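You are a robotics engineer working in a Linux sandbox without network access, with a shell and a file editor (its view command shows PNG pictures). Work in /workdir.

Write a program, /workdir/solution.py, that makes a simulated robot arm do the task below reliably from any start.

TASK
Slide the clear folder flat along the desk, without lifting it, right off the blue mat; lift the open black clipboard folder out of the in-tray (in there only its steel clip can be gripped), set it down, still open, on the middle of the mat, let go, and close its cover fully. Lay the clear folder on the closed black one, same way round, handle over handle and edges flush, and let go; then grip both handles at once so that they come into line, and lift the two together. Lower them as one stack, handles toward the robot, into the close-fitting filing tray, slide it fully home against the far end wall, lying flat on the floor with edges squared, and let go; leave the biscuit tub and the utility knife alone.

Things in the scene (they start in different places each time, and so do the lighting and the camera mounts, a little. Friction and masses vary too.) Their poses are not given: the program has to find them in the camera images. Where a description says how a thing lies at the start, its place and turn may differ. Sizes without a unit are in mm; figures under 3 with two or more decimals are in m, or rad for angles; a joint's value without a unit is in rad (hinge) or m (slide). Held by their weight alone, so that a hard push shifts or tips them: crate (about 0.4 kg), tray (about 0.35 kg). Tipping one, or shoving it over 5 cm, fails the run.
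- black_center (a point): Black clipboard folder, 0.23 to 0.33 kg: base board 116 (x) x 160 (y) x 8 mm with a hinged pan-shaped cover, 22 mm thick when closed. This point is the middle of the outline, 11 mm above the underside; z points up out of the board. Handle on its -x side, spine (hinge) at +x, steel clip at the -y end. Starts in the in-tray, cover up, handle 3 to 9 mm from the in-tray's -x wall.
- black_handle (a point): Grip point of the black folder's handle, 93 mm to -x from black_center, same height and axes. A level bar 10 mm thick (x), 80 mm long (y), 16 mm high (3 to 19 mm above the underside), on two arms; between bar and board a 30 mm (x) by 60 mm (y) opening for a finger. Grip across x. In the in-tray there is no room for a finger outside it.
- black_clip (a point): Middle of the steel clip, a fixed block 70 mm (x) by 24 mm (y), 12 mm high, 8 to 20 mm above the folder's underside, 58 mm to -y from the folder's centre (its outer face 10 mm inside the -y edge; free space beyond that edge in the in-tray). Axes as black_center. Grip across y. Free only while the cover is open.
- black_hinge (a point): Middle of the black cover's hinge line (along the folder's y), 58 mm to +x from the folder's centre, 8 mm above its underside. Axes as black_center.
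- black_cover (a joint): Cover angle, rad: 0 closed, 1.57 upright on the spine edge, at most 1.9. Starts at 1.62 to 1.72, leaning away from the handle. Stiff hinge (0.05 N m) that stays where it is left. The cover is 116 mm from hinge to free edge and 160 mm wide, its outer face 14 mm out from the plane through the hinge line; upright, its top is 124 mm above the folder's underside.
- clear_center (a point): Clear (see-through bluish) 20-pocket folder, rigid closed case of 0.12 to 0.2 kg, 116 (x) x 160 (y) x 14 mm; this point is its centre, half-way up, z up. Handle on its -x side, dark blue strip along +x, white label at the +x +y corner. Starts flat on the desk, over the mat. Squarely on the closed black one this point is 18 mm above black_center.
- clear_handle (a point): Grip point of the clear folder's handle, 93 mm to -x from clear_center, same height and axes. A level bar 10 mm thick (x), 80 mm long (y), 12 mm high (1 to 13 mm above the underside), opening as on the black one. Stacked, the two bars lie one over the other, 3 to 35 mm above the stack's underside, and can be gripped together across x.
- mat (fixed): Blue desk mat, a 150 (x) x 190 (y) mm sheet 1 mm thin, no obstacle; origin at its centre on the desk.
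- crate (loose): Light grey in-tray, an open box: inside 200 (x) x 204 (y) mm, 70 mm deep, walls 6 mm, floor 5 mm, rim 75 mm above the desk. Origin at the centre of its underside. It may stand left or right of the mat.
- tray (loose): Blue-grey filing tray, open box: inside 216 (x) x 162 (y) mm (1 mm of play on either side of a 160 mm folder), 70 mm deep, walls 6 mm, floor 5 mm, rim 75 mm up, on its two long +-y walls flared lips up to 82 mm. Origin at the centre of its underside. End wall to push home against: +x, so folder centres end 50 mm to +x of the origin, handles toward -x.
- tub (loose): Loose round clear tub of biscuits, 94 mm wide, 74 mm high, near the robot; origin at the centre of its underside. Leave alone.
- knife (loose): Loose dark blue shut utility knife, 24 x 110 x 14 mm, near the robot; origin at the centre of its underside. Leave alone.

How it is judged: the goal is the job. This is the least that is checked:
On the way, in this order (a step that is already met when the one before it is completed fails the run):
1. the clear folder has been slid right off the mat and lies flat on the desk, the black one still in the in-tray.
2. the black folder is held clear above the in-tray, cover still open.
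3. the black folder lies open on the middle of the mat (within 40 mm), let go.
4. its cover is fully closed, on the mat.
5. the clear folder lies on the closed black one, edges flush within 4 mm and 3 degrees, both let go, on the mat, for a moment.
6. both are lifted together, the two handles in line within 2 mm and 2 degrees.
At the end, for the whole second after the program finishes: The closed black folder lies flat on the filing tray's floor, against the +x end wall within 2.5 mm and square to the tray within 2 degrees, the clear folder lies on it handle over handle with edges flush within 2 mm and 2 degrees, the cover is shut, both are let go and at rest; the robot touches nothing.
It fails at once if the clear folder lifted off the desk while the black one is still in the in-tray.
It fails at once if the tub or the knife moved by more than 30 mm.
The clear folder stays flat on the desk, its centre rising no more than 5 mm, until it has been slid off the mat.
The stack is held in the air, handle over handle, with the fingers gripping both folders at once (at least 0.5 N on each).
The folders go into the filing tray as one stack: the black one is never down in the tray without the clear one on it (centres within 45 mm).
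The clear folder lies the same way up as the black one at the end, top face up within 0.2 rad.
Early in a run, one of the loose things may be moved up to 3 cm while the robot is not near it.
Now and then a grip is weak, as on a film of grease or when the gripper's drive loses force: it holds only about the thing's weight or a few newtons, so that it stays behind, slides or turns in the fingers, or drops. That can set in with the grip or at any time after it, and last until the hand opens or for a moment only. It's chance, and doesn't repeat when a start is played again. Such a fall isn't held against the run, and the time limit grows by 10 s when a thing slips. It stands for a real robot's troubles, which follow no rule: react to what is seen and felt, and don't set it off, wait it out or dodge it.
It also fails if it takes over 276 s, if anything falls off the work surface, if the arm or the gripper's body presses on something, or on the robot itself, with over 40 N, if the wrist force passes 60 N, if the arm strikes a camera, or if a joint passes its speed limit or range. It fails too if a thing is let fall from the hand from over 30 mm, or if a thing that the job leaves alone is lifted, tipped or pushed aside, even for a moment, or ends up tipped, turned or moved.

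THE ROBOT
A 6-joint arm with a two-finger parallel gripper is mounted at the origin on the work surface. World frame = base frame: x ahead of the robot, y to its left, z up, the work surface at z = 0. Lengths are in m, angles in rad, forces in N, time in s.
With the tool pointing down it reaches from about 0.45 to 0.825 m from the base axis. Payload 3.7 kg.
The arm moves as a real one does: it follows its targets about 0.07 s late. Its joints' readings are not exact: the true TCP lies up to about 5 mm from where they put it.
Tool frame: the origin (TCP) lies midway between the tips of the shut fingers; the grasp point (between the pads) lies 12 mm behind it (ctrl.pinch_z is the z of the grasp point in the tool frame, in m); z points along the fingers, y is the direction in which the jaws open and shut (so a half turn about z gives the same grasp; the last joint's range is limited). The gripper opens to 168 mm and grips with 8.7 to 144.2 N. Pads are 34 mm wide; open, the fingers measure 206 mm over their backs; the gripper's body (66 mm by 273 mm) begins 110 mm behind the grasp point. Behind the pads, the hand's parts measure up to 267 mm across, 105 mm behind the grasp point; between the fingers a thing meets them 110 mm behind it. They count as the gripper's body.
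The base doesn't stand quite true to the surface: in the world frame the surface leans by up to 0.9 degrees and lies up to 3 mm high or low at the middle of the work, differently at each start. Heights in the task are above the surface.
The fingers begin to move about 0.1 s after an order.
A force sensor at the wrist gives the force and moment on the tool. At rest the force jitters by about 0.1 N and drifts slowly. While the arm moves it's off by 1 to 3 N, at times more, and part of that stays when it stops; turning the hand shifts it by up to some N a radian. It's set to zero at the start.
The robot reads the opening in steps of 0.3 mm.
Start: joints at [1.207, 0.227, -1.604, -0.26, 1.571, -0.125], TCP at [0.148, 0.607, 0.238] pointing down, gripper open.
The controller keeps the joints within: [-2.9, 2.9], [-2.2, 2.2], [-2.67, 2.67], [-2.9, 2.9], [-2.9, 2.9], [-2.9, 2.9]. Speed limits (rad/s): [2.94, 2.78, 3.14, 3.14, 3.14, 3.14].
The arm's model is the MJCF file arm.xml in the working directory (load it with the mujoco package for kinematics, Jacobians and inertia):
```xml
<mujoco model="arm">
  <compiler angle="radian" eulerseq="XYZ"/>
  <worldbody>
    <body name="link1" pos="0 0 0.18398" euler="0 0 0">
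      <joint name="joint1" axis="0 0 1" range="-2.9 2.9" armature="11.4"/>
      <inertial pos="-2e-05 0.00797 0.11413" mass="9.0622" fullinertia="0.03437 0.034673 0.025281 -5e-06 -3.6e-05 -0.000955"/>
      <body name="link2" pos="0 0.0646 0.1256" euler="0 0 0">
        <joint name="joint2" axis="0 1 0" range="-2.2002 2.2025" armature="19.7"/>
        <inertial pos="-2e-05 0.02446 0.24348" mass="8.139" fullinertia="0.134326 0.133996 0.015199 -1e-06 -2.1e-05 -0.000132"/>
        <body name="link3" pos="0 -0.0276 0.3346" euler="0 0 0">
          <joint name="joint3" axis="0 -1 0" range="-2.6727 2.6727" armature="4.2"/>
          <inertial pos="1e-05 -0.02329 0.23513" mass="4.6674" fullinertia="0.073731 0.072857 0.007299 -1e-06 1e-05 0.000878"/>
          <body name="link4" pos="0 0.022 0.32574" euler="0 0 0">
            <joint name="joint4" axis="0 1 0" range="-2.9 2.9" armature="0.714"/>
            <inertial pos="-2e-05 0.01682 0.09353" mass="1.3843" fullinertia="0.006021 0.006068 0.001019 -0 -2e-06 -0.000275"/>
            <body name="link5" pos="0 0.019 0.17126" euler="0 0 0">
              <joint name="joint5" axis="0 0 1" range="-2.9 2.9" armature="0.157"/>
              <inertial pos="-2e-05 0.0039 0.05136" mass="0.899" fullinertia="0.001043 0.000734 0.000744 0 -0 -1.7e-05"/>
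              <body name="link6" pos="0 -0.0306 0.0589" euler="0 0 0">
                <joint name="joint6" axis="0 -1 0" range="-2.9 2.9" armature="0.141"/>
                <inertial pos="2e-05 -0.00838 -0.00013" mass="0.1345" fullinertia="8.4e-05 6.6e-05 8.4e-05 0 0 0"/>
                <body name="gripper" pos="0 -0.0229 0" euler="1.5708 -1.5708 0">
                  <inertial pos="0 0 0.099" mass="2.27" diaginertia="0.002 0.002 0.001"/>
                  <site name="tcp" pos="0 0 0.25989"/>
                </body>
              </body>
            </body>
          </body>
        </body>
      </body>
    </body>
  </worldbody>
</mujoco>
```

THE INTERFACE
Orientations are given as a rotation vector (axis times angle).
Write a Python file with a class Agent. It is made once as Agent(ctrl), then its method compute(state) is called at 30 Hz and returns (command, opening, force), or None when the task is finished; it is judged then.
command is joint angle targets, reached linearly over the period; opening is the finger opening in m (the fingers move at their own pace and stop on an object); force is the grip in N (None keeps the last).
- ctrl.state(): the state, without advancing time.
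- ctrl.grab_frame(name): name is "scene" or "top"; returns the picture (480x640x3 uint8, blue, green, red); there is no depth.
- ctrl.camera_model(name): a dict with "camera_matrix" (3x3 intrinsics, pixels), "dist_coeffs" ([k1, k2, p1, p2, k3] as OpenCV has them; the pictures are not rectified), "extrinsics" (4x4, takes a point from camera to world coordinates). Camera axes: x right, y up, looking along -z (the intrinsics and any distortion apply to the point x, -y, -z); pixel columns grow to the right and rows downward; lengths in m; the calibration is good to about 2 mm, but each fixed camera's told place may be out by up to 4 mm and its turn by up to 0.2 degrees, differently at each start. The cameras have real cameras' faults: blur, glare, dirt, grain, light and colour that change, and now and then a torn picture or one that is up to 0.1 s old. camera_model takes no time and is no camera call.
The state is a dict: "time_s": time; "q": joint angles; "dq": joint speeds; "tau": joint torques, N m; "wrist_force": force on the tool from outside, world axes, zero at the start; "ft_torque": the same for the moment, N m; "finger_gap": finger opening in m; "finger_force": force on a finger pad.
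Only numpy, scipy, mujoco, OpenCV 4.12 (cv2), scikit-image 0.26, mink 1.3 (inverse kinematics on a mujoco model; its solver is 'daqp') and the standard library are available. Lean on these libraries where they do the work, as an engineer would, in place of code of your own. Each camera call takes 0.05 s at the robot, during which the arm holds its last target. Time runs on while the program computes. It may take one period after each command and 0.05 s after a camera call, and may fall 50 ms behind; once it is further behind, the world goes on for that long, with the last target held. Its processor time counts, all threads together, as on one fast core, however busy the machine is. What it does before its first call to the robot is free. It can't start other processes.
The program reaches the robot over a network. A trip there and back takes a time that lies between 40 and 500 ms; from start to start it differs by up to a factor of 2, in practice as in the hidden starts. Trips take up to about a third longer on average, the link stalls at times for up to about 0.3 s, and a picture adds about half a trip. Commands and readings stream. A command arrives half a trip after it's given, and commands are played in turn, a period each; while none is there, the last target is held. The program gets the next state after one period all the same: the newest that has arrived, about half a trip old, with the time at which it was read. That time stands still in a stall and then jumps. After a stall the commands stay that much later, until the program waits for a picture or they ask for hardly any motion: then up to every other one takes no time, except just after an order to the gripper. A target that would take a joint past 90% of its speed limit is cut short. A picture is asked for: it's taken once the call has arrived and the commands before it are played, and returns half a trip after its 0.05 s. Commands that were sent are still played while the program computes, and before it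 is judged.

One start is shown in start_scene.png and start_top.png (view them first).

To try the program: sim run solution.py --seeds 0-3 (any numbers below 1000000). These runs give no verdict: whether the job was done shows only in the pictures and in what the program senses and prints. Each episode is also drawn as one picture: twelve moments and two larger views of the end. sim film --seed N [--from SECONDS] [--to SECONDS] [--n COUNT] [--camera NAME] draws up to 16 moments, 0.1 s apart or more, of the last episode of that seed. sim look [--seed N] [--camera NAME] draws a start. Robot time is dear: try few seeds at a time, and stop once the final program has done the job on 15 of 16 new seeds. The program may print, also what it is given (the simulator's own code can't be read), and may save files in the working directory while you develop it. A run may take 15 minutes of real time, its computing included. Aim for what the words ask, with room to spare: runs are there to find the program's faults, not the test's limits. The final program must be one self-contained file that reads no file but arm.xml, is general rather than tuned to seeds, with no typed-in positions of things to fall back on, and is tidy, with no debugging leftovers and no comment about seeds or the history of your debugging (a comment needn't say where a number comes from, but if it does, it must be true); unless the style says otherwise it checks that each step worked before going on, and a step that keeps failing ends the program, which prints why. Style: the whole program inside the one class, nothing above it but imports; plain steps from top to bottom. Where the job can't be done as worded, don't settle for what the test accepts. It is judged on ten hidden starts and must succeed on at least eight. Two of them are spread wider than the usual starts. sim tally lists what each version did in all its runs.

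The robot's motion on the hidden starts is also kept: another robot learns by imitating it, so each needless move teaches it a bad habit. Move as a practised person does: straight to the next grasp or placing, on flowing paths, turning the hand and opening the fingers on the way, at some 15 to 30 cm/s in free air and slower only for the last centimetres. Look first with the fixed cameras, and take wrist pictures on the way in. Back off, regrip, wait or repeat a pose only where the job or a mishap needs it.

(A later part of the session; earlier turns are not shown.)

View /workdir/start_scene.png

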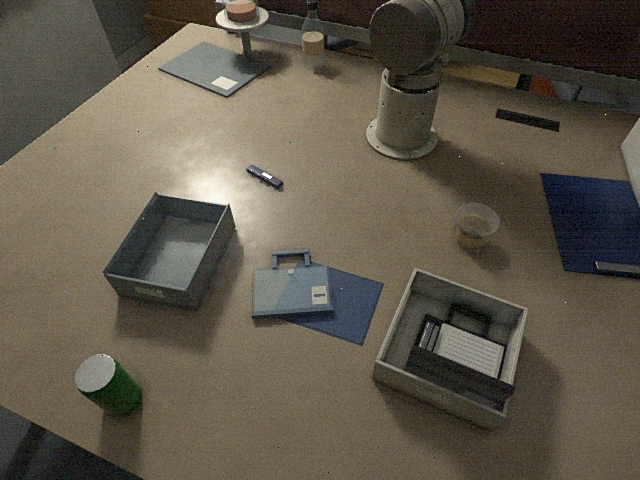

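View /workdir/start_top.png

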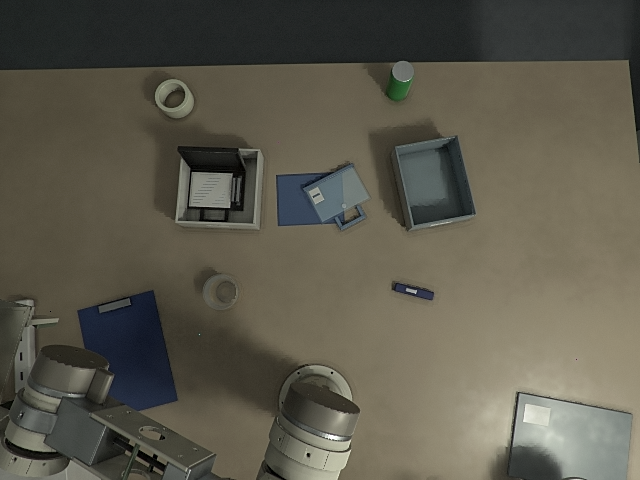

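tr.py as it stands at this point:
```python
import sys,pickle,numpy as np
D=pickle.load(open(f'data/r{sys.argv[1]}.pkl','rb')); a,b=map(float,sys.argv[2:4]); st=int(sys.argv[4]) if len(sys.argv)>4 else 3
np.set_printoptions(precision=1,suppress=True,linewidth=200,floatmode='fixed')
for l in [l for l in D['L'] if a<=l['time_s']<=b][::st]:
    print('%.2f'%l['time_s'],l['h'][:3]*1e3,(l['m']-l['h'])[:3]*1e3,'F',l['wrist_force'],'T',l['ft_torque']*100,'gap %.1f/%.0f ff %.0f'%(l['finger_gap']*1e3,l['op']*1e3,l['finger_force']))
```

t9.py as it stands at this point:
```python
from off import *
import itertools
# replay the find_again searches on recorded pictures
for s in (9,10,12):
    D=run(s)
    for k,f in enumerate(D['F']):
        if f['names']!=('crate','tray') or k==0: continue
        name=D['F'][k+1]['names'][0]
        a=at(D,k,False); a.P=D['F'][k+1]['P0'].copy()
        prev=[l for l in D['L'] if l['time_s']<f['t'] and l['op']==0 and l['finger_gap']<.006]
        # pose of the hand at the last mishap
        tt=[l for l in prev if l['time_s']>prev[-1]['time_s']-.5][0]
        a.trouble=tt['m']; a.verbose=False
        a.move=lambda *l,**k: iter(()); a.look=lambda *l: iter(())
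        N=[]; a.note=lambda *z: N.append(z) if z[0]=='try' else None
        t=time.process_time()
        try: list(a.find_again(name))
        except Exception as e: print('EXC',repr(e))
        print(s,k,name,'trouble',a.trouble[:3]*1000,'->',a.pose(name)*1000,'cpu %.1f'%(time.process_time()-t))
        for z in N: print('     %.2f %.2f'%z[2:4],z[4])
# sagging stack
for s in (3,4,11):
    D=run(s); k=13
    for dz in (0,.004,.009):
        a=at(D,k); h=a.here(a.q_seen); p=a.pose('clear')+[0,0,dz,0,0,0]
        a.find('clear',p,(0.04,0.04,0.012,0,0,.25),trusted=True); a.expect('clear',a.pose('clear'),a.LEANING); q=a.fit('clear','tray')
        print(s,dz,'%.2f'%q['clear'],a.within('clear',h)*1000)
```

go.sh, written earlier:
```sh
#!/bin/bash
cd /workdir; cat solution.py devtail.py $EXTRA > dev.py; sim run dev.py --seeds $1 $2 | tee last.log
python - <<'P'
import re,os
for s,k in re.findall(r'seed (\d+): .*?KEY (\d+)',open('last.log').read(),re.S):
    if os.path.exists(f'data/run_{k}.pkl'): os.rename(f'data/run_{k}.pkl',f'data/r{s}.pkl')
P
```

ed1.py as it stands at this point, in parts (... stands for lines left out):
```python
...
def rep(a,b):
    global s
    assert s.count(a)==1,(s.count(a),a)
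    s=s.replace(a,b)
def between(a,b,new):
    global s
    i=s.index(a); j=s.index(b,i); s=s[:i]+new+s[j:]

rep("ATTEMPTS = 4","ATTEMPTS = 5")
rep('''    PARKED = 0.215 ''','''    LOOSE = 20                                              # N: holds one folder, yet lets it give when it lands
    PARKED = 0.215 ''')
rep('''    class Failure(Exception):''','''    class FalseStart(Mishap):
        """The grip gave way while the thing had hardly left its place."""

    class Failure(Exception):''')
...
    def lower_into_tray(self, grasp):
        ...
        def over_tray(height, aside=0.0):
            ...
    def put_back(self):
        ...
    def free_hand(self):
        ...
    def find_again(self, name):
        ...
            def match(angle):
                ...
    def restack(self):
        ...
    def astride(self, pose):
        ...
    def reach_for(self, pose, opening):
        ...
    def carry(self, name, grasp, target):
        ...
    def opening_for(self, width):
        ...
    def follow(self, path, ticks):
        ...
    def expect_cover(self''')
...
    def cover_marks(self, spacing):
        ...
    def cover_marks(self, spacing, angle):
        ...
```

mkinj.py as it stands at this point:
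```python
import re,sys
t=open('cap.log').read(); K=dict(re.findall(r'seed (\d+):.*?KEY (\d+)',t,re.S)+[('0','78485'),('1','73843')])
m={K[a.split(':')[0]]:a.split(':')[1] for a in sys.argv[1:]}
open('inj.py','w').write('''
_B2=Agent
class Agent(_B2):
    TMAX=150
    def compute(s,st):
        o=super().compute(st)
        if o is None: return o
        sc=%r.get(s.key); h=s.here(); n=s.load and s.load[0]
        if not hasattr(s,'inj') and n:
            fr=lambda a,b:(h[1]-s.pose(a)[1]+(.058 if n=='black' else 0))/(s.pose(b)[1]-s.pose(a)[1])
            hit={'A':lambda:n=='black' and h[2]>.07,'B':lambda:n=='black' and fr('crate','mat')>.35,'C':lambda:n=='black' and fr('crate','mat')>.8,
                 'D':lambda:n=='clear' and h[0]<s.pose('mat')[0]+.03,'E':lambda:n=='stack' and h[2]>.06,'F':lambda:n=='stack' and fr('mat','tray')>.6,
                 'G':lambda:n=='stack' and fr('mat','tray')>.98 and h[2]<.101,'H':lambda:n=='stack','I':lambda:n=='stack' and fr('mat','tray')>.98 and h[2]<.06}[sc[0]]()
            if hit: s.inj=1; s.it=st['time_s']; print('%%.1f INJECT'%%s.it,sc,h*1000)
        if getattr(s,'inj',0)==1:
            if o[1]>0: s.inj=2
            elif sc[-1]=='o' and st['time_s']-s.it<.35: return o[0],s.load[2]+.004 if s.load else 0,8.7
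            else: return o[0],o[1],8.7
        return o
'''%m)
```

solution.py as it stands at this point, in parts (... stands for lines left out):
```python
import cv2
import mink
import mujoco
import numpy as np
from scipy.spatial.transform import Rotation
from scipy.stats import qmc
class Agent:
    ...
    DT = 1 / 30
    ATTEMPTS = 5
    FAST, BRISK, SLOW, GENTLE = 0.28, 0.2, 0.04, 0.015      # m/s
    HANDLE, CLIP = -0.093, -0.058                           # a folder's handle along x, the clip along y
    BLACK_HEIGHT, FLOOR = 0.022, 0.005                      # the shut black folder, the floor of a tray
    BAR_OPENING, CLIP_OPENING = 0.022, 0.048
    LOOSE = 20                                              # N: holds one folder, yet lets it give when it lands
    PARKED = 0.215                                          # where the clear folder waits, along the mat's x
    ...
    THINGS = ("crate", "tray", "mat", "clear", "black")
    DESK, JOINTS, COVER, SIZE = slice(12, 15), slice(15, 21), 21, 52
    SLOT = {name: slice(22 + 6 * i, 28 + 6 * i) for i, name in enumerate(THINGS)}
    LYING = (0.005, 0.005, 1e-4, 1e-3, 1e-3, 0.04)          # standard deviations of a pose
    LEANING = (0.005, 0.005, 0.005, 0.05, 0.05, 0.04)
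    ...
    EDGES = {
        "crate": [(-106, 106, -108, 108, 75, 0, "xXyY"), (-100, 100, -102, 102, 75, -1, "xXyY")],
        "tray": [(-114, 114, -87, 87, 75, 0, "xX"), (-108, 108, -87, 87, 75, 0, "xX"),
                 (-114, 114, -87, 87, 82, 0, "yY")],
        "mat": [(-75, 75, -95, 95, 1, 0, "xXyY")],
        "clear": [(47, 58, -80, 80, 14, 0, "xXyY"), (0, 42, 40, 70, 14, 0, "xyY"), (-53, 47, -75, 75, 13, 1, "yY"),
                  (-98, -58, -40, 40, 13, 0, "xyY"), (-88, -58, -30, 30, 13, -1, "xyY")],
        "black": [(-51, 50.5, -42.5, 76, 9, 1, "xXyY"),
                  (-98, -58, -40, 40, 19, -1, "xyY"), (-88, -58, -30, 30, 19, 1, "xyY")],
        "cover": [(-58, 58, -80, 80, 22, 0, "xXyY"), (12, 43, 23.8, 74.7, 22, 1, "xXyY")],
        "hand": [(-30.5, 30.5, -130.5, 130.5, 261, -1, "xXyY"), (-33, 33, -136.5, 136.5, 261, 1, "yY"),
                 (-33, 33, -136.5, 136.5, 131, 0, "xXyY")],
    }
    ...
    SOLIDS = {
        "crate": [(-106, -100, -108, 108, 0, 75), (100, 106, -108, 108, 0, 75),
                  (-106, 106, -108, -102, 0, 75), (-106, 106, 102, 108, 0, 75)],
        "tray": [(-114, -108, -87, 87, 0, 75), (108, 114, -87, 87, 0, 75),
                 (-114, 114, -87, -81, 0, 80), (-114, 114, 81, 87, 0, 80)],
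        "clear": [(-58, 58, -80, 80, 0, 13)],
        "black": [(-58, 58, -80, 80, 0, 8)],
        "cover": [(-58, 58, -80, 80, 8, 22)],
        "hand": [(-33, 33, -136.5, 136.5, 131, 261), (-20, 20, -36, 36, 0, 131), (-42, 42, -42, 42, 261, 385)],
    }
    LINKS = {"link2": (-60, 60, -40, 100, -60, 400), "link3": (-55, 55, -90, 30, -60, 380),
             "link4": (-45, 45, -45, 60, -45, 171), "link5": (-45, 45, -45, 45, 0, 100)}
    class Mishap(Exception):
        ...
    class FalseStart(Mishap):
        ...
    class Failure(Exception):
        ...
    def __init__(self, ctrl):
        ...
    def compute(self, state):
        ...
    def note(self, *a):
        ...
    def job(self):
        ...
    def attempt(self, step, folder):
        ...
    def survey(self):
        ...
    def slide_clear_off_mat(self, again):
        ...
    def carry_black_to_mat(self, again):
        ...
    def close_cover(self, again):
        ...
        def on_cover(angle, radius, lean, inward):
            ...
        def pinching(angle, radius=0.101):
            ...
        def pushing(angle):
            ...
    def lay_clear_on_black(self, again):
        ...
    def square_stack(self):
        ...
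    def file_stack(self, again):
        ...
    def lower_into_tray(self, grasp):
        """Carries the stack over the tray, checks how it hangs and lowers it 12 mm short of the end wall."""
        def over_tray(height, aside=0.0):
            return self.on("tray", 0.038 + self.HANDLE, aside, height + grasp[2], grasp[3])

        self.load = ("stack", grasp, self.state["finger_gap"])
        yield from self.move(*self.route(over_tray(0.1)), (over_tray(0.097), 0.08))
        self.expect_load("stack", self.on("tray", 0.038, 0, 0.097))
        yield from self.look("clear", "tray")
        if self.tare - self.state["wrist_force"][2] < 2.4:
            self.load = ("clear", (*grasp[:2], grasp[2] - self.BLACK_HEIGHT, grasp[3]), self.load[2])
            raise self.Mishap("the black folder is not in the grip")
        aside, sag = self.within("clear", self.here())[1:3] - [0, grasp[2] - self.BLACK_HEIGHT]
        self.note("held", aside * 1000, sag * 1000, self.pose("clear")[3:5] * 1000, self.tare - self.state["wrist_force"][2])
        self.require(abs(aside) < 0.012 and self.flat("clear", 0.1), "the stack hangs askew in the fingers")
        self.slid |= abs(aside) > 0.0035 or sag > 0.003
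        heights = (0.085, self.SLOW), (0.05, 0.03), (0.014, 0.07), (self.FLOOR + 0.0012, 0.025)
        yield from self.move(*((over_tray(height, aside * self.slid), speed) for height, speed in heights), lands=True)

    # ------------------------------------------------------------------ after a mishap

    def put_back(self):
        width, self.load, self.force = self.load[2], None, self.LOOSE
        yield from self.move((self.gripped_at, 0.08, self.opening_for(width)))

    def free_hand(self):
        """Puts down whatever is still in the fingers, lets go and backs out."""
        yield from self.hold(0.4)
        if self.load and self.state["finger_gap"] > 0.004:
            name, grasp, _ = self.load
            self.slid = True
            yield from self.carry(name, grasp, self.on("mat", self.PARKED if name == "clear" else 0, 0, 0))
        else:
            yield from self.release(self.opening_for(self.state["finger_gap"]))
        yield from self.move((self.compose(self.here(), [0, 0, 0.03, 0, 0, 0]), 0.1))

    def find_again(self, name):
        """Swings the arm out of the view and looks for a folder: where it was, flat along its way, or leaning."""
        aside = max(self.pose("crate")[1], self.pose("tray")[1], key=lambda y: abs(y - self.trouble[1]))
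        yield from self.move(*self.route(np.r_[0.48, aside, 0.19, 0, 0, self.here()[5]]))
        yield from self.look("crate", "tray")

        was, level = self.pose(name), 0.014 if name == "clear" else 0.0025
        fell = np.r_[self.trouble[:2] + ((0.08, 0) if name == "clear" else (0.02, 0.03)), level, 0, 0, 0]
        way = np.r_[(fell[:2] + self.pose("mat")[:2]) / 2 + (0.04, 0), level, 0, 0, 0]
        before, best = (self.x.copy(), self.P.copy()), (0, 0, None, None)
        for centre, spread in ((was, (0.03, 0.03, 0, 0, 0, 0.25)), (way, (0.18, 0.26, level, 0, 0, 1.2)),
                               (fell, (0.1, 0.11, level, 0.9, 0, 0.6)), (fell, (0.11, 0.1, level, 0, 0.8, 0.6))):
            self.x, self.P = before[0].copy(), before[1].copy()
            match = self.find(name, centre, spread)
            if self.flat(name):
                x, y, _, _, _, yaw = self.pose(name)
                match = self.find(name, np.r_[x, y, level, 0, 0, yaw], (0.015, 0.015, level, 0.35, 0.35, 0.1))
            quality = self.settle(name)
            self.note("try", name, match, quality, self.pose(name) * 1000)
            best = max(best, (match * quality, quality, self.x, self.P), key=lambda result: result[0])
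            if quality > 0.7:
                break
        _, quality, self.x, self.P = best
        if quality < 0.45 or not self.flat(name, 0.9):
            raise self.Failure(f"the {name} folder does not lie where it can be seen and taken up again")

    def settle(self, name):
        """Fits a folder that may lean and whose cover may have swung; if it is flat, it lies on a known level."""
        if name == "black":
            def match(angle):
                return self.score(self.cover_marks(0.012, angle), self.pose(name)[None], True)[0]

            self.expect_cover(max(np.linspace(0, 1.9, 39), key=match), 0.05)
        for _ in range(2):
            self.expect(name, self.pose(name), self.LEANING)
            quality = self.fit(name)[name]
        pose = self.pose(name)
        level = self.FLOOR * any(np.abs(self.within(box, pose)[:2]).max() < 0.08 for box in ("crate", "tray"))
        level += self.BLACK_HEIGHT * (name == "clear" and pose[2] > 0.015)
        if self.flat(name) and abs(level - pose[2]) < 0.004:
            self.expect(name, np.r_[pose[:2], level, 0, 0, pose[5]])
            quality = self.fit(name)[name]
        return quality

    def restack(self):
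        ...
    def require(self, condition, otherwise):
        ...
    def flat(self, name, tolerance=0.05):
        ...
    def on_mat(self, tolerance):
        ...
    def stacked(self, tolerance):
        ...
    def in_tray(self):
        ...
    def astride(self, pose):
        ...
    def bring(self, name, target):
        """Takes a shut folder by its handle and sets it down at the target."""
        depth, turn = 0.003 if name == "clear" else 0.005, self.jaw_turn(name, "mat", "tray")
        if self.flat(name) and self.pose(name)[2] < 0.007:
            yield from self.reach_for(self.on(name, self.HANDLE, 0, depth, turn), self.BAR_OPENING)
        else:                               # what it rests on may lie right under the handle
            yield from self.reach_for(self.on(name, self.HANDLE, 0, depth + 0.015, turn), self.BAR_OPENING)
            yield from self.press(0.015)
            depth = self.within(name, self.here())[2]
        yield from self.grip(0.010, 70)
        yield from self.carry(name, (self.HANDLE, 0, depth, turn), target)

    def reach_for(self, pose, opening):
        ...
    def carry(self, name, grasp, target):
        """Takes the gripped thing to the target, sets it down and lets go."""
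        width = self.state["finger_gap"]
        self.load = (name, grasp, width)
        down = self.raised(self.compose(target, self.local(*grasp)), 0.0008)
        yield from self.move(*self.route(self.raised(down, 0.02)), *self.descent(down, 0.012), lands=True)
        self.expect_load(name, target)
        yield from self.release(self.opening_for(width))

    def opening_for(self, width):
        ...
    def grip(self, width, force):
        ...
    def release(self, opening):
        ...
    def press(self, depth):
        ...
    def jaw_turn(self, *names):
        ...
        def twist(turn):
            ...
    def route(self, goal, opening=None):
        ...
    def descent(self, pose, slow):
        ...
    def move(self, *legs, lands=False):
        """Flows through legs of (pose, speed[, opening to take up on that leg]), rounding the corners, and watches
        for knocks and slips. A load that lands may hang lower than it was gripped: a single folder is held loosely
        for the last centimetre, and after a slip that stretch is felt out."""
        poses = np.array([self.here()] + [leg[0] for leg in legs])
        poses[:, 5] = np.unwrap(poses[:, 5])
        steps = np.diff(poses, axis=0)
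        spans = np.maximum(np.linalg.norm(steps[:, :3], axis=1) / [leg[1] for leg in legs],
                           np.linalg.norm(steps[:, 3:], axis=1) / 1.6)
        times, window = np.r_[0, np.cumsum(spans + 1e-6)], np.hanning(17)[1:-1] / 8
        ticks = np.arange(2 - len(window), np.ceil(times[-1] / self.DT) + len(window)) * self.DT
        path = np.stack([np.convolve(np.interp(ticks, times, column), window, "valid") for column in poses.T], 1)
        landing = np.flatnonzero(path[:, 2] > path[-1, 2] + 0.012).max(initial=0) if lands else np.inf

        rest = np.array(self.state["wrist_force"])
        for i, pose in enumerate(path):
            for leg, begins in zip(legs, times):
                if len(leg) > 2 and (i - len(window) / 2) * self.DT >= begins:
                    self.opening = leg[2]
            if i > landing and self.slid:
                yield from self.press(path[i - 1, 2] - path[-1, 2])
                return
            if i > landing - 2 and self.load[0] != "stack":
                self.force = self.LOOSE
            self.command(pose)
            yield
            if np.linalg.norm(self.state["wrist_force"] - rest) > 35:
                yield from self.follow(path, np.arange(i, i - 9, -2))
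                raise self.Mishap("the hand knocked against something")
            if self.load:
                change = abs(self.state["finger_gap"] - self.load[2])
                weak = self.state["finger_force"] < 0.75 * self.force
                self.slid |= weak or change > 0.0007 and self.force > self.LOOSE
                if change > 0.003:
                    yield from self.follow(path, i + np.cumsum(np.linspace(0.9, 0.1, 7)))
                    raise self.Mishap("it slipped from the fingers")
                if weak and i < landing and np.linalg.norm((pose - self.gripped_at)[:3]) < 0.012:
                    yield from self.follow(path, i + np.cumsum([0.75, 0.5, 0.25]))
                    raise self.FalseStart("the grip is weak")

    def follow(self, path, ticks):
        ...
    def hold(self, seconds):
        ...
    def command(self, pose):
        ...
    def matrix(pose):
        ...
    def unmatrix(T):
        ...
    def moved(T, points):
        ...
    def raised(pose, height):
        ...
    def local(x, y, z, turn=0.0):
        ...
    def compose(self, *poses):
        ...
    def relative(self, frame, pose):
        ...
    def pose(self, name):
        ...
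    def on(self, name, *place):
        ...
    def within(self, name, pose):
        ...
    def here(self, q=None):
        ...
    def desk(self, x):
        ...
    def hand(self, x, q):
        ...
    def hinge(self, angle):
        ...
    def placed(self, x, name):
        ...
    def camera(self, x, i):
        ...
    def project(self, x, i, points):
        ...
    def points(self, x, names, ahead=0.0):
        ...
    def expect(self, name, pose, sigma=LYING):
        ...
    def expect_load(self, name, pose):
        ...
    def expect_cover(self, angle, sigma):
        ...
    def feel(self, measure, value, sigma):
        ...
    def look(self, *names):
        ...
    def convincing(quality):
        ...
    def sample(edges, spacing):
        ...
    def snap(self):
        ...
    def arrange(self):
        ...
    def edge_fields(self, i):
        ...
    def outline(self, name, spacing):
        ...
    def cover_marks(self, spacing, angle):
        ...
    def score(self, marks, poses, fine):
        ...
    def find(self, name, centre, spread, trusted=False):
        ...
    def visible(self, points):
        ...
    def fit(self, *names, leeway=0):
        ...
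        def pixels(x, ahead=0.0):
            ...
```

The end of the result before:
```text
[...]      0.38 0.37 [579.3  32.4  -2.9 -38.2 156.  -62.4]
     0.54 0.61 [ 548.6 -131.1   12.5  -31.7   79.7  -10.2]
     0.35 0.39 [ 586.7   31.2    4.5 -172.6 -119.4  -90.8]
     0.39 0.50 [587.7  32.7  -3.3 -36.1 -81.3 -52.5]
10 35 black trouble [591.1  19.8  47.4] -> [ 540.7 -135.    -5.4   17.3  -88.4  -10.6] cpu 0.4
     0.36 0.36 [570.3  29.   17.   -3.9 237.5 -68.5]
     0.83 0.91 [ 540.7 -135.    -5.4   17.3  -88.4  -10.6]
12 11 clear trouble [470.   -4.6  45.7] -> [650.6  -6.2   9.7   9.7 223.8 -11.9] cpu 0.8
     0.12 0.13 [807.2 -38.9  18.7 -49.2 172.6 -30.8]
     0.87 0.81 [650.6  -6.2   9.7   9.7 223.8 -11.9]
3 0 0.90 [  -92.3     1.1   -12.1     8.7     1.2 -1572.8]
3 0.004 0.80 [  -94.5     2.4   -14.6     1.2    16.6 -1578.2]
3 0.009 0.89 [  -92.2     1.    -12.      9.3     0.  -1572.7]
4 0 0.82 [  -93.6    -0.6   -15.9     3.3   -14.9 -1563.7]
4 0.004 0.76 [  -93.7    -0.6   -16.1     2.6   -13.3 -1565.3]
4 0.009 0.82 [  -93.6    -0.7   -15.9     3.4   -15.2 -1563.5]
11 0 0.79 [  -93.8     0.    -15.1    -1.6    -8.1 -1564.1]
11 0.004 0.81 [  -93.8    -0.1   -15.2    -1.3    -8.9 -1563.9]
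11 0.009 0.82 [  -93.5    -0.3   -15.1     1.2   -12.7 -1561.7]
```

```bash
cd /workdir && cat > ed2.py <<'E'
exec(open('ed1.py').read().split('rep("ATTEMPTS')[0])
rep('''        if self.flat(name) and abs(level - pose[2]) < 0.004:''','''        if self.flat(name, 0.1) and -0.008 < pose[2] - level < 0.004:''')
rep('''        if self.flat(name) and self.pose(name)[2] < 0.007:''','''        if self.flat(name) and np.hypot(*(self.pose("clear") - self.pose("black"))[:2]) > 0.185:''')
open('solution.py','w').write(s)
E
python ed2.py; cat > mkinj.py <<'E'
import re,sys
t=open('cap.log').read(); K=dict(re.findall(r'seed (\d+):.*?KEY (\d+)',t,re.S)+[('0','78485'),('1','73843')])
m={K[a.split(':')[0]]:a.split(':')[1].split(',') for a in sys.argv[1:]}
open('inj.py','w').write('''
_B2=Agent
class Agent(_B2):
    TMAX=170
    def compute(s,st):
        o=super().compute(st)
        if o is None: return o
        if not hasattr(s,'todo'): s.todo=list(%r.get(s.key,[])); s.sc=None
        h=s.here(); n=s.load and s.load[0]
        if s.todo and not s.sc and n:
            fr=lambda a,b:(h[1]-s.pose(a)[1]+(.058 if n=='black' else 0))/(s.pose(b)[1]-s.pose(a)[1])
            hit={'A':lambda:n=='black' and h[2]>.07,'B':lambda:n=='black' and fr('crate','mat')>.35,'C':lambda:n=='black' and fr('crate','mat')>.8,
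                 'D':lambda:n=='clear' and h[0]<s.pose('mat')[0]+.03,'E':lambda:n=='stack' and h[2]>.06,'F':lambda:n=='stack' and fr('mat','tray')>.6,
                 'G':lambda:n=='stack' and fr('mat','tray')>.9 and h[2]<.106,'H':lambda:n=='stack','I':lambda:n=='stack' and fr('mat','tray')>.9 and h[2]<.06,
                 'J':lambda:n=='clear','K':lambda:n=='black'}[s.todo[0][0]]()
            if hit: s.sc=s.todo.pop(0); s.it=st['time_s']; s.w=s.load[2]; print('%%.1f INJECT'%%s.it,s.sc,h*1000)
        if s.sc:
            dt=st['time_s']-s.it
            if o[1]>0 or s.sc[-1]=='m' and dt>.3: s.sc=None
            elif s.sc[-1]=='o' and dt<.35: return o[0],s.w+.004,8.7
            else: return o[0],o[1],8.7
        return o
'''%m)
E
python mkinj.py 12:K,Cm,J,Do,H,Em 13:Ao,Dm,Io; EXTRA=inj.py ./go.sh 12-13 --film | grep -v "fit#"
```

```text
seed 12: stopped at 80.30 s: the force at the wrist passed 60 N (80.3 s, 3.52 s of it while the program computed)
  peaks (forces smoothed over 0.04 s; joint_speed as a share of its limit): {'wrist_N': 62.01, 'joint_speed': 0.61}
  printed:
    KEY 03982
    7.6 grip 0.009842 10.005635619163513
    10.0 feel -2.744096248231437
    14.8 contact 12.616715712197614
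    14.8 feel -0.38534393858045274
    15.3 grip 0.023569 79.92537260055542
    15.3 INJECT K [ 511.4 -389.6   13.7   -0.1    0.1 -145.7]
    carry black to mat: the grip is weak
    18.9 contact 12.820353696666642
    18.9 feel -0.178543270028364
    19.4 grip 0.023569 79.98553276062012
    21.2 INJECT Cm [ 540.3 -129.    81.9   -0.    -0.   -34.5]
    26.7 contact 9.376938036645537
    30.5 grip 0.013727 15.000322759151459
    34.6 contact 21.731331134865798
    37.7 grip 0.009324 70.00235080718994
    37.7 INJECT J [ 674.8   -4.9    3.     0.     0.  1562.4]
    lay clear on black: the grip is weak
    40.2 grip 0.009324 70.00331997871399
    40.9 INJECT Do [ 568.8   -5.3   45.3   -0.     0.1 1563. ]
    lay clear on black: it slipped from the fingers
    45.3 try clear 0.12278878926450881 0.12987012987012986 [ 785.9  -49.4   32.6 -126.5 -376.7   -6.8]
    45.3 try clear 0.870662065939098 0.7597402597402597 [640.2  -6.7  11.3  13.6 232.2 -12.7]
    54.4 grip 0.009324 69.9955952167511
    lay clear on black: the grip is weak
    62.5 grip 0.009324 69.9968147277832
    68.1 grip 0.079772 19.999747304755147
    75.0 grip 0.009583 109.99673008918762
    75.0 INJECT H [  452.2    -5.5     6.      0.1    -0.1 -1579.3]
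    file stack: the grip is weak
    77.7 grip 0.009583 109.99837070703506
    78.2 INJECT Em [  452.5    36.8    63.4     0.1    -0.1 -1600. ]
    file stack: it slipped from the fingers
seed 13: ran (74.13 s, 5.11 s of it while the program computed)
  peaks (forces smoothed over 0.04 s; joint_speed as a share of its limit): {'wrist_N': 17.33, 'joint_speed': 0.6}
  printed:
    KEY 62668
    6.6 grip 0.009842 10.004892647266388
    9.6 feel -2.806725086799217
    14.2 contact 13.15673845403915
    14.2 feel 0.1766409148721039
    14.8 grip 0.023569 79.70632195472717
    15.3 INJECT Ao [ 478.7 -316.3   73.7    0.2   -0.  -122.1]
    carry black to mat: it slipped from the fingers
    20.5 try black 0.49561527582401466 0.5298013245033113 [ 486.4 -257.5    5.3  148.6   71.5 -189.1]
    20.5 try black 0.489888753878772 0.6845637583892618 [ 488.1 -261.8    5.     0.1    0.1 -166.9]
    20.5 try black 0.49932610265342126 0.5761589403973509 [ 487.  -256.7    6.3  169.3   56.2 -181. ]
    20.5 try black 0.500091846843896 0.40816326530612246 [ 485.7 -257.     5.    -0.     0.  -215.7]
    27.6 contact 12.86154609189075
    27.6 feel -0.13358765542677287
    28.1 grip 0.023569 79.86298084259033
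    34.5 grip 0.013727 14.998827427625656
    38.4 contact 22.233855572252928
    41.5 grip 0.009324 69.99749422073364
    42.2 INJECT Dm [  580.5    18.9    45.2    -0.      0.  -1571.4]
    49.9 grip 0.009583 109.99985843896866
    52.4 held 1.0457935266537377 5.162129865201925 [ 15.9 -21.5] 3.452902557354727
    54.2 INJECT Io [  470.8   326.3    59.     -0.1    -0.2 -1770.6]
    file stack: it slipped from the fingers
    file stack: it slipped from the fingers
    60.5 try clear 0.6220649959070432 0.6304347826086957 [ 550.8  308.7   21.7  131.5   48.5 -189.8]
    60.5 try clear 0.7837976241751428 0.8909090909090909 [ 551.6  307.6   27.     0.     0.  -184.8]
    69.2 grip 0.009583 109.94867250323296
    72.5 end [49.4 -1.8 27.  -0.  -0.1 -2.3]
seed 12 drawn, picture: /workdir/pics/film_45_12.png
seed 13 drawn, picture: /workdir/pics/film_45_13.png
2 run
```

```bash
cd /workdir && python tr.py 12 78.0 80.4 2; echo; python tr.py 13 54 57.5 3; sim film --seed 12 --from 77.8 --to 80.3 --n 12 --camera scene; grep -n "fit#" last.log | sed -n '20,75p'
```

```text

54.01 [470.8 326.3  63.3] [ 0.1 -0.1  7.7] F [ 3.1 -0.6 -3.5] T [  1.9  32.2 -10.3] gap 9.6/0 ff 110
54.12 [470.8 326.3  60.2] [ 0.0 -0.1  7.5] F [ 3.0 -0.5 -3.2] T [  2.5  32.1 -10.0] gap 9.6/0 ff 110
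54.22 [470.8 326.3  56.4] [ 0.1 -0.1  8.3] F [ 2.7 -0.2 -3.4] T [ 3.8 31.4 -9.7] gap 9.6/0 ff 110
54.31 [470.8 326.3  51.3] [ 0.1 -0.1 10.7] F [ 0.7 -0.4 -2.4] T [ -4.8  54.3 -11.2] gap 10.1/0 ff 7
54.42 [470.8 326.3  44.9] [ 0.4  0.0 13.8] F [ 3.8 -1.7 -2.2] T [-23.0  -6.0 -12.6] gap 12.4/0 ff 8
54.52 [470.8 326.3  39.6] [ 0.8  0.3 15.3] F [ 3.4 -0.5  0.9] T [-2.6 -5.2 -9.0] gap 13.5/0 ff 0
54.62 [470.8 326.3  37.0] [ 0.7  0.3 12.0] F [ 3.1 -0.0  0.6] T [ 0.4 -2.9 -9.7] gap 13.5/0 ff 0
54.73 [470.8 326.3  36.8] [-0.1 -0.1  4.3] F [ 3.4 -0.1 -0.2] T [-0.1 -2.5 -8.5] gap 13.5/0 ff 0
54.82 [470.8 326.3  36.8] [-0.8 -0.5 -0.5] F [ 1.3  0.4 -0.9] T [17.9 29.6 -8.9] gap 10.1/0 ff 0
54.92 [470.8 326.3  36.8] [-0.4 -0.2 -1.2] F [ 1.9 -1.0  3.6] T [-12.8  24.3  -8.6] gap 9.8/0 ff 9
55.02 [470.8 326.3  36.8] [-0.2 -0.0 -0.5] F [ 2.5 -0.5 -0.2] T [ -3.4  10.6 -11.5] gap 9.8/0 ff 9
55.12 [470.8 326.3  37.0] [ 0.1  0.1 -0.1] F [ 2.9 -0.5 -0.6] T [ -5.7   7.9 -12.4] gap 9.8/0 ff 9
55.22 [470.8 326.3  39.6] [ 0.1  0.1 -2.7] F [ 2.8 -0.6 -0.7] T [ -6.5   8.1 -12.7] gap 9.8/0 ff 9
55.32 [470.8 326.3  48.4] [  0.1   0.1 -11.5] F [ 2.8 -0.7 -0.7] T [ -6.1   8.4 -11.9] gap 9.8/0 ff 9
55.42 [470.8 326.3  64.1] [ -0.5  -0.2 -26.8] F [ 3.8 -0.4 -1.7] T [  3.0 -13.4  -7.2] gap 9.8/0 ff 9
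55.52 [470.8 326.2  83.4] [ -2.1  -1.0 -43.0] F [ 3.0 -0.5 -3.5] T [ 2.8  3.6 -8.8] gap 9.8/0 ff 9
55.62 [470.8 324.7 102.4] [ -2.3   0.5 -48.8] F [ 3.5  0.1 -3.6] T [  1.8   2.3 -10.3] gap 9.8/0 ff 9
55.72 [470.5 316.9 116.8] [ -1.4   8.8 -45.3] F [ 3.4 -0.2 -2.2] T [ 1.3  1.1 -9.1] gap 9.6/0 ff 9
55.83 [470.0 299.9 124.0] [  0.3  26.3 -28.7] F [4.1 0.3 1.8] T [ 8.6 -5.0 -8.9] gap 3.6/0 ff 0
55.92 [469.4 284.5 125.6] [  1.2  38.9 -13.4] F [3.1 2.0 1.1] T [24.7 -3.4 -9.4] gap 0.5/0 ff 0
56.01 [469.2 278.3 125.9] [ 1.7 35.3 -2.2] F [3.8 1.6 2.4] T [27.6 -3.5 -9.6] gap 0.5/0 ff 0
56.12 [469.2 278.3 125.9] [ 1.5 15.6  3.0] F [ 2.8 -2.4  1.4] T [-18.0  -0.1  -9.8] gap 0.5/0 ff 0
56.23 [469.2 278.3 125.9] [1.3 1.5 3.3] F [ 3.1 -3.5  0.1] T [-34.0  -0.8  -8.8] gap 0.5/0 ff 0
56.32 [469.2 278.3 125.9] [ 0.9 -0.7  1.9] F [ 3.9 -0.8  1.1] T [-2.3 -9.4 -9.9] gap 0.5/0 ff 0
56.42 [469.2 278.3 125.9] [-0.4 -0.1 -0.4] F [ 3.0 -0.1 -0.2] T [  2.5  -2.8 -10.1] gap 0.5/0 ff 0
56.52 [469.2 278.3 125.9] [-0.9  0.4 -1.2] F [ 3.1 -0.2 -0.3] T [ 1.7 -2.2 -9.4] gap 0.5/22 ff 0
56.62 [469.2 278.3 125.9] [-0.8  0.5 -1.1] F [ 3.2 -0.3  0.1] T [ 0.3 -4.0 -9.4] gap 0.5/22 ff 0
56.72 [469.2 278.3 126.2] [-0.8  0.5 -1.3] F [ 3.2 -0.5 -0.0] T [ 0.5 -3.3 -9.5] gap 0.5/22 ff 0
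56.83 [469.2 278.3 128.4] [-0.6  0.6 -3.1] F [ 3.1 -0.4 -0.1] T [ 0.2 -2.7 -8.8] gap 4.7/22 ff 0
56.92 [469.2 278.3 134.0] [-0.5  0.6 -8.3] F [ 2.9 -0.6  0.0] T [ 0.4 -2.7 -9.2] gap 17.9/22 ff 0
57.02 [469.2 278.3 142.3] [ -0.7   0.6 -15.9] F [ 3.2 -0.2 -0.6] T [ 0.4 -2.8 -9.2] gap 21.5/22 ff 0
57.12 [469.2 278.3 150.1] [ -1.1   0.4 -20.5] F [ 3.0  0.1 -1.1] T [-0.3 -2.6 -9.4] gap 22.0/22 ff 0
57.23 [469.2 278.3 154.5] [ -0.8   0.5 -16.4] F [ 3.1  0.0 -1.2] T [ 0.5 -2.5 -9.5] gap 22.0/22 ff 0
57.33 [469.2 278.3 155.8] [ 0.7  0.9 -8.0] F [3.9 0.0 1.3] T [ 2.9 -8.8 -8.8] gap 22.0/22 ff 0
57.42 [469.2 278.3 155.9] [ 0.5  0.6 -2.8] F [ 3.0 -0.5  0.4] T [-1.8 -0.6 -9.9] gap 22.0/22 ff 0
picture: /workdir/pics/part_3_12.png
60:    5.0 fit#2 hand 0.86 dhand [ 2.2 -0.   2.9] cover 1.683
61:    5.0 fit#3 clear 0.98 [ 0.1 -0.1  3.9] dhand [-0.  0.  0.] cover 1.683
63:    9.6 fit#5 clear 0.94 [ 0.   0.5 -9.1] crate 0.90 [-0.8  0.5  5.1] black 0.69 [0.6 0.5 4.3] tray 0.84 [ 0.  -1.  -0.7] dhand [-0.  0.  0.] cover 1.684
70:    20.5 fit#7 crate 0.95 [0.1 0.3 2.4] tray 0.96 [-0.3  0.5  1.1] dhand [ 0.  -0.   0.1] cover 1.684
71:    20.5 fit#8 black 0.43 [ -0.2   0.2 -11.6] dhand [0. 0. 0.] cover 0.087
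72:    20.5 fit#9 black 0.53 [-0.   1.8 -2.8] dhand [ 0. -0.  0.] cover 0.077
74:    20.5 fit#10 black 0.74 [1.4 0.4 9.9] dhand [-0. -0. -0.] cover 1.695
75:    20.5 fit#11 black 0.74 [-0.   0.   0.2] dhand [-0.  0. -0.] cover 1.695
76:    20.5 fit#12 black 0.68 [ 0.9 -0.8 -8.7] dhand [-0.  0.  0.] cover 1.697
78:    20.5 fit#13 black 0.41 [ 0.2  0.6 -1.7] dhand [ 0. -0.  0.] cover 0.080
79:    20.5 fit#14 black 0.58 [-0.5  2.2 -8. ] dhand [ 0. -0.  0.] cover 0.067
81:    20.5 fit#15 black 0.42 [ -0.3   0.2 -23.9] dhand [0. 0. 0.] cover 0.114
82:    20.5 fit#16 black 0.46 [-0.3  0.6 -5. ] dhand [ 0. -0. -0.] cover 0.116
83:    20.5 fit#17 black 0.41 [  0.    2.5 -21.4] dhand [ 0. -0.  0.] cover 0.119
88:    31.6 fit#19 black 0.79 [-0.2 -0.4  8.9] clear 0.79 [ 0.2 -0.2 -0.4] dhand [ 0.  -0.   0.1] cover 1.726
91:    39.0 fit#21 black 0.87 [ 1.  -0.1 12.7] dhand [-0. -0.  0.] cover -0.007
94:    48.3 fit#23 clear 0.96 [-0.6  0.9 -4.4] tray 0.78 [ 0.3 -0.9  0.4] dhand [ 0. -0.  0.] cover -0.007
96:    52.4 fit#25 clear 0.90 [  1.1   0.4 -10.9] tray 0.90 [-0.5 -0.4 12.8] dhand [-0.   0.  -0.1] cover -0.007
101:    60.5 fit#27 crate 0.92 [ 0.9  0.  10.2] tray 0.81 [-0.5 -0.9  2.5] dhand [ 0. -0. -0.] cover -0.007
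102:    60.5 fit#28 clear 0.70 [-0.9  0.9  5.6] dhand [-0. -0. -0.] cover -0.007
103:    60.5 fit#29 clear 0.63 [-0.2 -0.4 -3.3] dhand [0. 0. 0.] cover -0.007
105:    60.5 fit#30 clear 0.87 [ 0.7 -0.6 -4.2] dhand [0. 0. 0.] cover -0.007
106:    60.5 fit#31 clear 0.89 [ 0.5  0.2 -9. ] dhand [ 0.  0. -0.] cover -0.007
107:    60.5 fit#32 clear 0.89 [-1.  -0.5 11.8] dhand [-0. -0. -0.] cover -0.007
110:    72.5 fit#34 clear 0.82 [-0.2 -0.7 -4.8] tray 0.93 [-0.5 -0.  11.3] dhand [-0. -0.  0.] cover -0.007
```

View /workdir/pics/part_3_12.png

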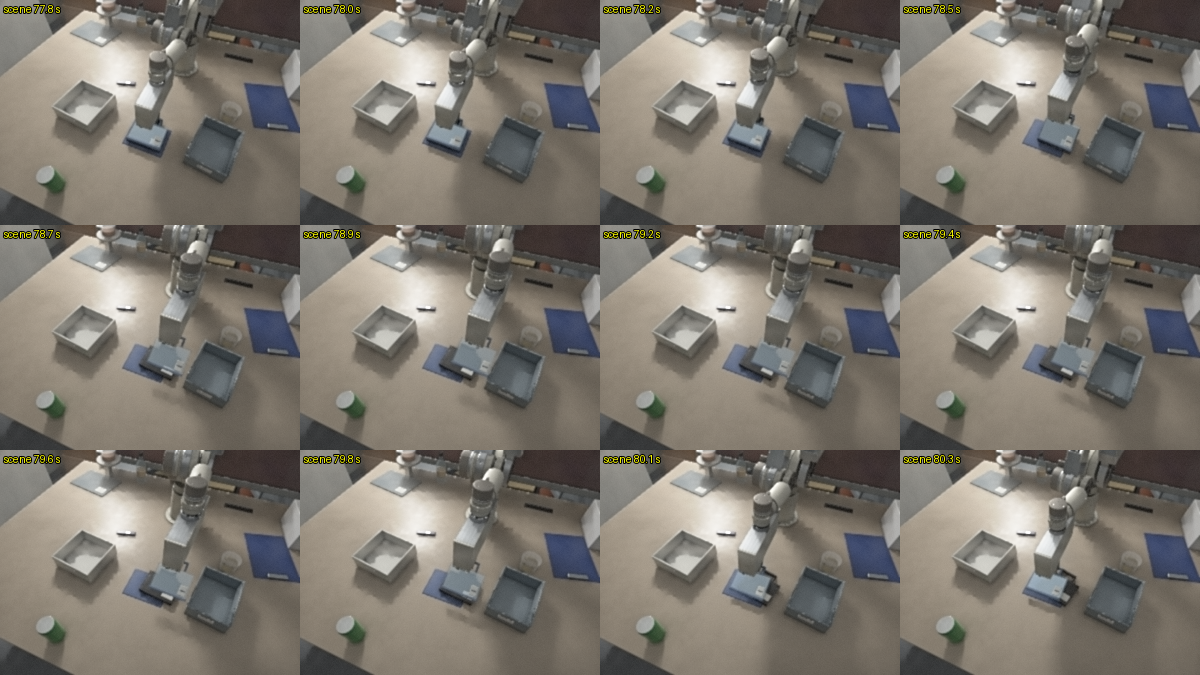

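```bash
cd /workdir && cat > ed3.py <<'E'
exec(open('ed1.py').read().split('rep("ATTEMPTS')[0])
between('''        if self.tare - self.state["wrist_force"][2] < 2.4:''','''    # ------------------------------------------------------------------ after''','''        self.require(self.tare - self.state["wrist_force"][2] > 2.4, "the black folder is not in the grip")
        slide = self.within("clear", self.here())[1:3] - [0, grasp[2] - self.BLACK_HEIGHT]
        self.note("held", slide * 1000, self.pose("clear")[3:5] * 1000, self.tare - self.state["wrist_force"][2])
        self.require(np.abs(slide).max() < 0.012 and self.flat("clear", 0.07), "the stack hangs askew in the fingers")
        aside, sag = slide * (self.slid or np.abs(slide).max() > 0.003)     # less than that is the cameras' noise
        self.slid = False
        heights = (0.085, self.SLOW), (0.05, 0.03), (0.014, 0.07), (self.FLOOR + 0.0012, 0.025)
        yield from self.move(*((over_tray(height + sag, aside), speed) for height, speed in heights), lands=True)

''')
rep('''self.on("mat", self.PARKED if name == "clear" else 0, 0, 0))
        else:''','''self.on("mat", 0 if name == "black" else self.PARKED, 0, 0))
        else:''')
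between('''        before, best = (self.x.copy()''','''        if quality < 0.45 or''','''        before, results = (self.x.copy(), self.P.copy()), []

        def search(centre, spread):
            self.x, self.P = before[0].copy(), before[1].copy()
            match, quality = self.find(name, centre, spread), self.settle(name)
            self.note("try", name, match, quality, self.pose(name) * 1000)
            results.append((match * quality, quality, self.x, self.P))

        for region in ((was, (0.03, 0.03, 0, 0, 0, 0.25)), (way, (0.18, 0.26, level, 0, 0, 1.2)),
                       (fell, (0.1, 0.11, level, 0.9, 0, 0.6)), (fell, (0.11, 0.1, level, 0, 0.8, 0.6))):
            search(*region)
            if self.flat(name, 0.1):        # a slight lean passes for flat unless it is looked for
                x, y, _, _, _, yaw = self.pose(name)
                search(np.r_[x, y, level, 0, 0, yaw], (0.015, 0.015, level, 0.35, 0.35, 0.1))
            _, quality, self.x, self.P = max(results, key=lambda result: result[0])
            if quality > 0.7:
                break
''')
rep('''                return self.score(self.cover_marks(0.012, angle), self.pose(name)[None], True)[0]
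''','''                swing = abs(angle - self.x[self.COVER])
                return self.score(self.cover_marks(0.012, angle), self.pose(name)[None], True)[0] - 0.12 * swing
''')
rep('''        landing = np.flatnonzero(path[:, 2] > path[-1, 2] + 0.012).max(initial=0) if lands else np.inf
''','''        stack = lands and self.load[0] == "stack"
        high = path[:, 2] > path[-1, 2] + (0.028 if stack else 0.012)
        landing = np.flatnonzero(high).max(initial=0) if lands else np.inf
''')
rep("self.press(path[i - 1, 2] - path[-1, 2])","self.press(0.06)")
rep('''i > landing - 2 and self.load[0] != "stack":''','''i > landing - 2 and not stack:''')
rep('''                change = abs(self.state["finger_gap"] - self.load[2])
''','''                change = self.state["finger_gap"] - self.load[2]
''')
rep("weak or change > 0.0007 and","weak or abs(change) > 0.0007 and")
rep("if change > 0.003:","if change < -0.003 or change > 0.003 and not stack:")
rep('''A load that lands may hang lower than it was gripped: a single folder is held loosely
        for the last centimetre, and after a slip that stretch is felt out."""''','''A load that lands may hang lower than it was gripped, so a single folder is held
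        loosely for the last stretch, and after a slip that stretch is felt out."""''')
rep('''        yield from self.move(*self.route(self.raised(down, 0.02)), *self.descent(down, 0.012), lands=True)''',
'''        above = self.raised(down, 0.035 if name == "stack" else 0.02)
        yield from self.move(*self.route(above), *self.descent(down, 0.012), lands=True)''')
open('solution.py','w').write(s)
E
python ed3.py; python t9.py | head -40; sed -i 's/(np.linalg.norm(st\[.wrist_force.\])>25)/(np.linalg.norm(st["wrist_force"])>25) or len(s.L)%90==0/' devtail.py
python mkinj.py 14:Em,Im 15:Hm,E,I; EXTRA=inj.py ./go.sh 14-15 --film | grep -v "fit#"
```

```text
9 7 black trouble [ 553.9 -133.9  111.6] -> [ 557.3 -106.8   -0.    -0.1   -0.2  243.4] cpu 0.7
     0.27 0.23 [ 527.5 -329.1    5.     0.     0.    96.3]
     0.33 0.28 [ 521.5 -320.4   31.8  144.   402.    77.8]
     0.53 0.79 [ 557.4 -106.7   -0.    -0.2    0.1  244. ]
     0.61 0.78 [ 557.3 -106.8   -0.    -0.1   -0.2  243.4]
10 11 clear trouble [604.6  19.   47.2] -> [765.2   4.6  -0.   -0.   -0.  -84.9] cpu 0.1
     0.82 0.81 [765.2   4.6  -0.   -0.   -0.  -84.9]
     0.79 0.81 [765.2   4.6  -0.    0.   -0.  -84.8]
10 16 clear trouble [591.1  19.8  47.4] -> [748.6   5.9   0.   -0.   -0.  -91. ] cpu 0.1
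     0.81 0.81 [748.6   5.9   0.   -0.   -0.  -91. ]
     0.81 0.81 [748.6   5.9   0.   -0.   -0.  -91. ]
10 23 clear trouble [591.1  19.8  47.4] -> [ 548.6 -131.1   12.4  -31.7   79.4   -9.6] cpu 2.2
     0.26 0.21 [570.7  29.8  22.    0.    0.  -70.1]
     0.35 0.36 [578.5  32.8  -1.9  -2.9 191.5 -69.9]
     0.48 0.60 [ 550.  -131.9    7.3  -24.4  -15.7   -5.9]
     0.54 0.60 [ 548.6 -131.1   12.4  -31.7   79.4   -9.6]
     0.35 0.39 [ 586.7   31.2    4.5 -172.6 -119.4  -90.8]
     0.39 0.42 [586.1  34.2   0.   -0.   -0.  -69.3]
     0.39 0.39 [585.9  31.5   0.   -0.   -0.  -69.8]
10 35 black trouble [591.1  19.8  47.4] -> [ 539.3 -134.9   -0.     0.1   -0.1  -15.3] cpu 0.6
     0.28 0.20 [ 581.6   33.    -0.    -0.     0.  -135.5]
     0.36 0.35 [570.3  29.   16.6  -2.6 237.8 -68.9]
     0.79 0.81 [ 539.3 -134.9   -0.     0.1   -0.1  -15.3]
     0.83 0.73 [ 538.2 -134.5   -0.    -0.    -0.   -16.7]
12 15 clear trouble [466.5  -6.   45.2] -> [640.2  -6.7  11.3  16.3 232.6 -12.6] cpu 0.8
     0.14 0.14 [787.9 -45.5  -0.   -0.   -0.   18.3]
     0.14 0.15 [ 788.3  -48.     7.7  -14.7 -104.1   -3.1]
     0.78 0.70 [646.9  -6.5  13.9   5.4  37.7   2.4]
     0.87 0.77 [640.2  -6.7  11.3  16.3 232.6 -12.6]
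3 0 0.90 [  -92.3     1.1   -12.1     8.7     1.2 -1572.8]
3 0.004 0.80 [  -94.5     2.4   -14.6     1.2    16.6 -1578.2]
3 0.009 0.89 [  -92.2     1.    -12.      9.3     0.  -1572.7]
4 0 0.82 [  -93.6    -0.6   -15.9     3.3   -14.9 -1563.7]
4 0.004 0.76 [  -93.7    -0.6   -16.1     2.6   -13.3 -1565.3]
4 0.009 0.82 [  -93.6    -0.7   -15.9     3.4   -15.2 -1563.5]
11 0 0.79 [  -93.8     0.    -15.1    -1.6    -8.1 -1564.1]
11 0.004 0.81 [  -93.8    -0.1   -15.2    -1.3    -8.9 -1563.9]
11 0.009 0.82 [  -93.5    -0.3   -15.1     1.2   -12.7 -1561.7]
seed 14: stopped at 57.31 s: the force at the wrist passed 60 N (57.31 s, 4.78 s of it while the program computed)
  peaks (forces smoothed over 0.04 s; joint_speed as a share of its limit): {'wrist_N': 63.37, 'joint_speed': 0.6}
  printed:
    KEY 46716
    6.7 grip 0.009842 10.006122440099716
    9.6 feel -2.0862846300049034
    13.4 contact 14.764568504560998
    13.4 feel 1.7607393210786229
    14.0 grip 0.023569 80.18081777632233
    20.3 grip 0.013727 15.000611543655396
    24.1 contact 21.97893213585294
    27.2 grip 0.009324 70.00112056732178
    31.4 grip 0.009583 109.99726831912994
    31.9 INJECT Em [  474.5    44.8    60.1     0.     -0.1 -1602.7]
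    file stack: it slipped from the fingers
    42.3 contact 14.053726001732482
    45.7 try clear 0.7180966634521571 0.5714285714285714 [769.9 -10.9  22.   -0.    0.  -48.5]
    45.7 try clear 0.7301888788119282 0.564935064935065 [769.9 -11.   22.   -0.    0.  -48.4]
    45.7 try clear 0.7319847593692198 0.5714285714285714 [769.9 -11.   22.   -0.    0.  -48.3]
    45.7 try clear 0.7320875387463677 0.5714285714285714 [769.9 -10.9  22.   -0.    0.  -48.4]
    45.7 try clear 0.28020705135158885 0.33116883116883117 [584.8   8.5   0.   -0.   -0.  -50.4]
    45.7 try clear 0.26192114174590264 0.3116883116883117 [584.9   9.8   0.   -0.   -0.  -50.2]
    45.7 try clear 0.3098129483800848 0.34415584415584416 [584.9   9.1   0.   -0.   -0.  -49.7]
    45.7 try clear 0.28739065346634657 0.3181818181818182 [584.9   9.4   0.   -0.   -0.  -50.2]
    56.5 grip 0.009324 70.00282287597656
seed 15: stopped at 54.74 s: the force at the wrist passed 60 N (54.74 s, 2.21 s of it while the program computed)
  peaks (forces smoothed over 0.04 s; joint_speed as a share of its limit): {'wrist_N': 62.0, 'joint_speed': 0.59}
  printed:
    KEY 45796
    6.9 grip 0.009842 10.00603437423706
    9.9 feel -1.8998887216275795
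    14.3 contact 12.89301731490178
    14.3 feel -0.11485672697999008
    14.8 grip 0.023569 79.96914267539978
    21.2 grip 0.013727 14.999556541442871
    24.9 contact 22.032270596780098
    27.9 grip 0.009324 69.99899983406067
    32.0 grip 0.009583 109.99856472015381
    32.0 INJECT Hm [ 468.1  -24.4    6.    -0.     0.1 1540.8]
    file stack: the grip is weak
    34.4 grip 0.009583 110.0034499168396
    34.9 INJECT E [ 465.9  -68.6   60.4   -0.1    0.2 1536.3]
    file stack: it slipped from the fingers
    42.7 contact 18.45328811454603
    46.1 try clear 0.872323580356824 0.7792207792207793 [773.2 -35.5  22.    0.   -0.  -28.4]
    46.1 try clear 0.8846166268064131 0.7727272727272727 [773.2 -35.5  22.    0.   -0.  -28.5]
    53.9 grip 0.009324 69.99709725379944
seed 14 drawn, picture: /workdir/pics/film_47_14.png
seed 15 drawn, picture: /workdir/pics/film_47_15.png
2 run
```

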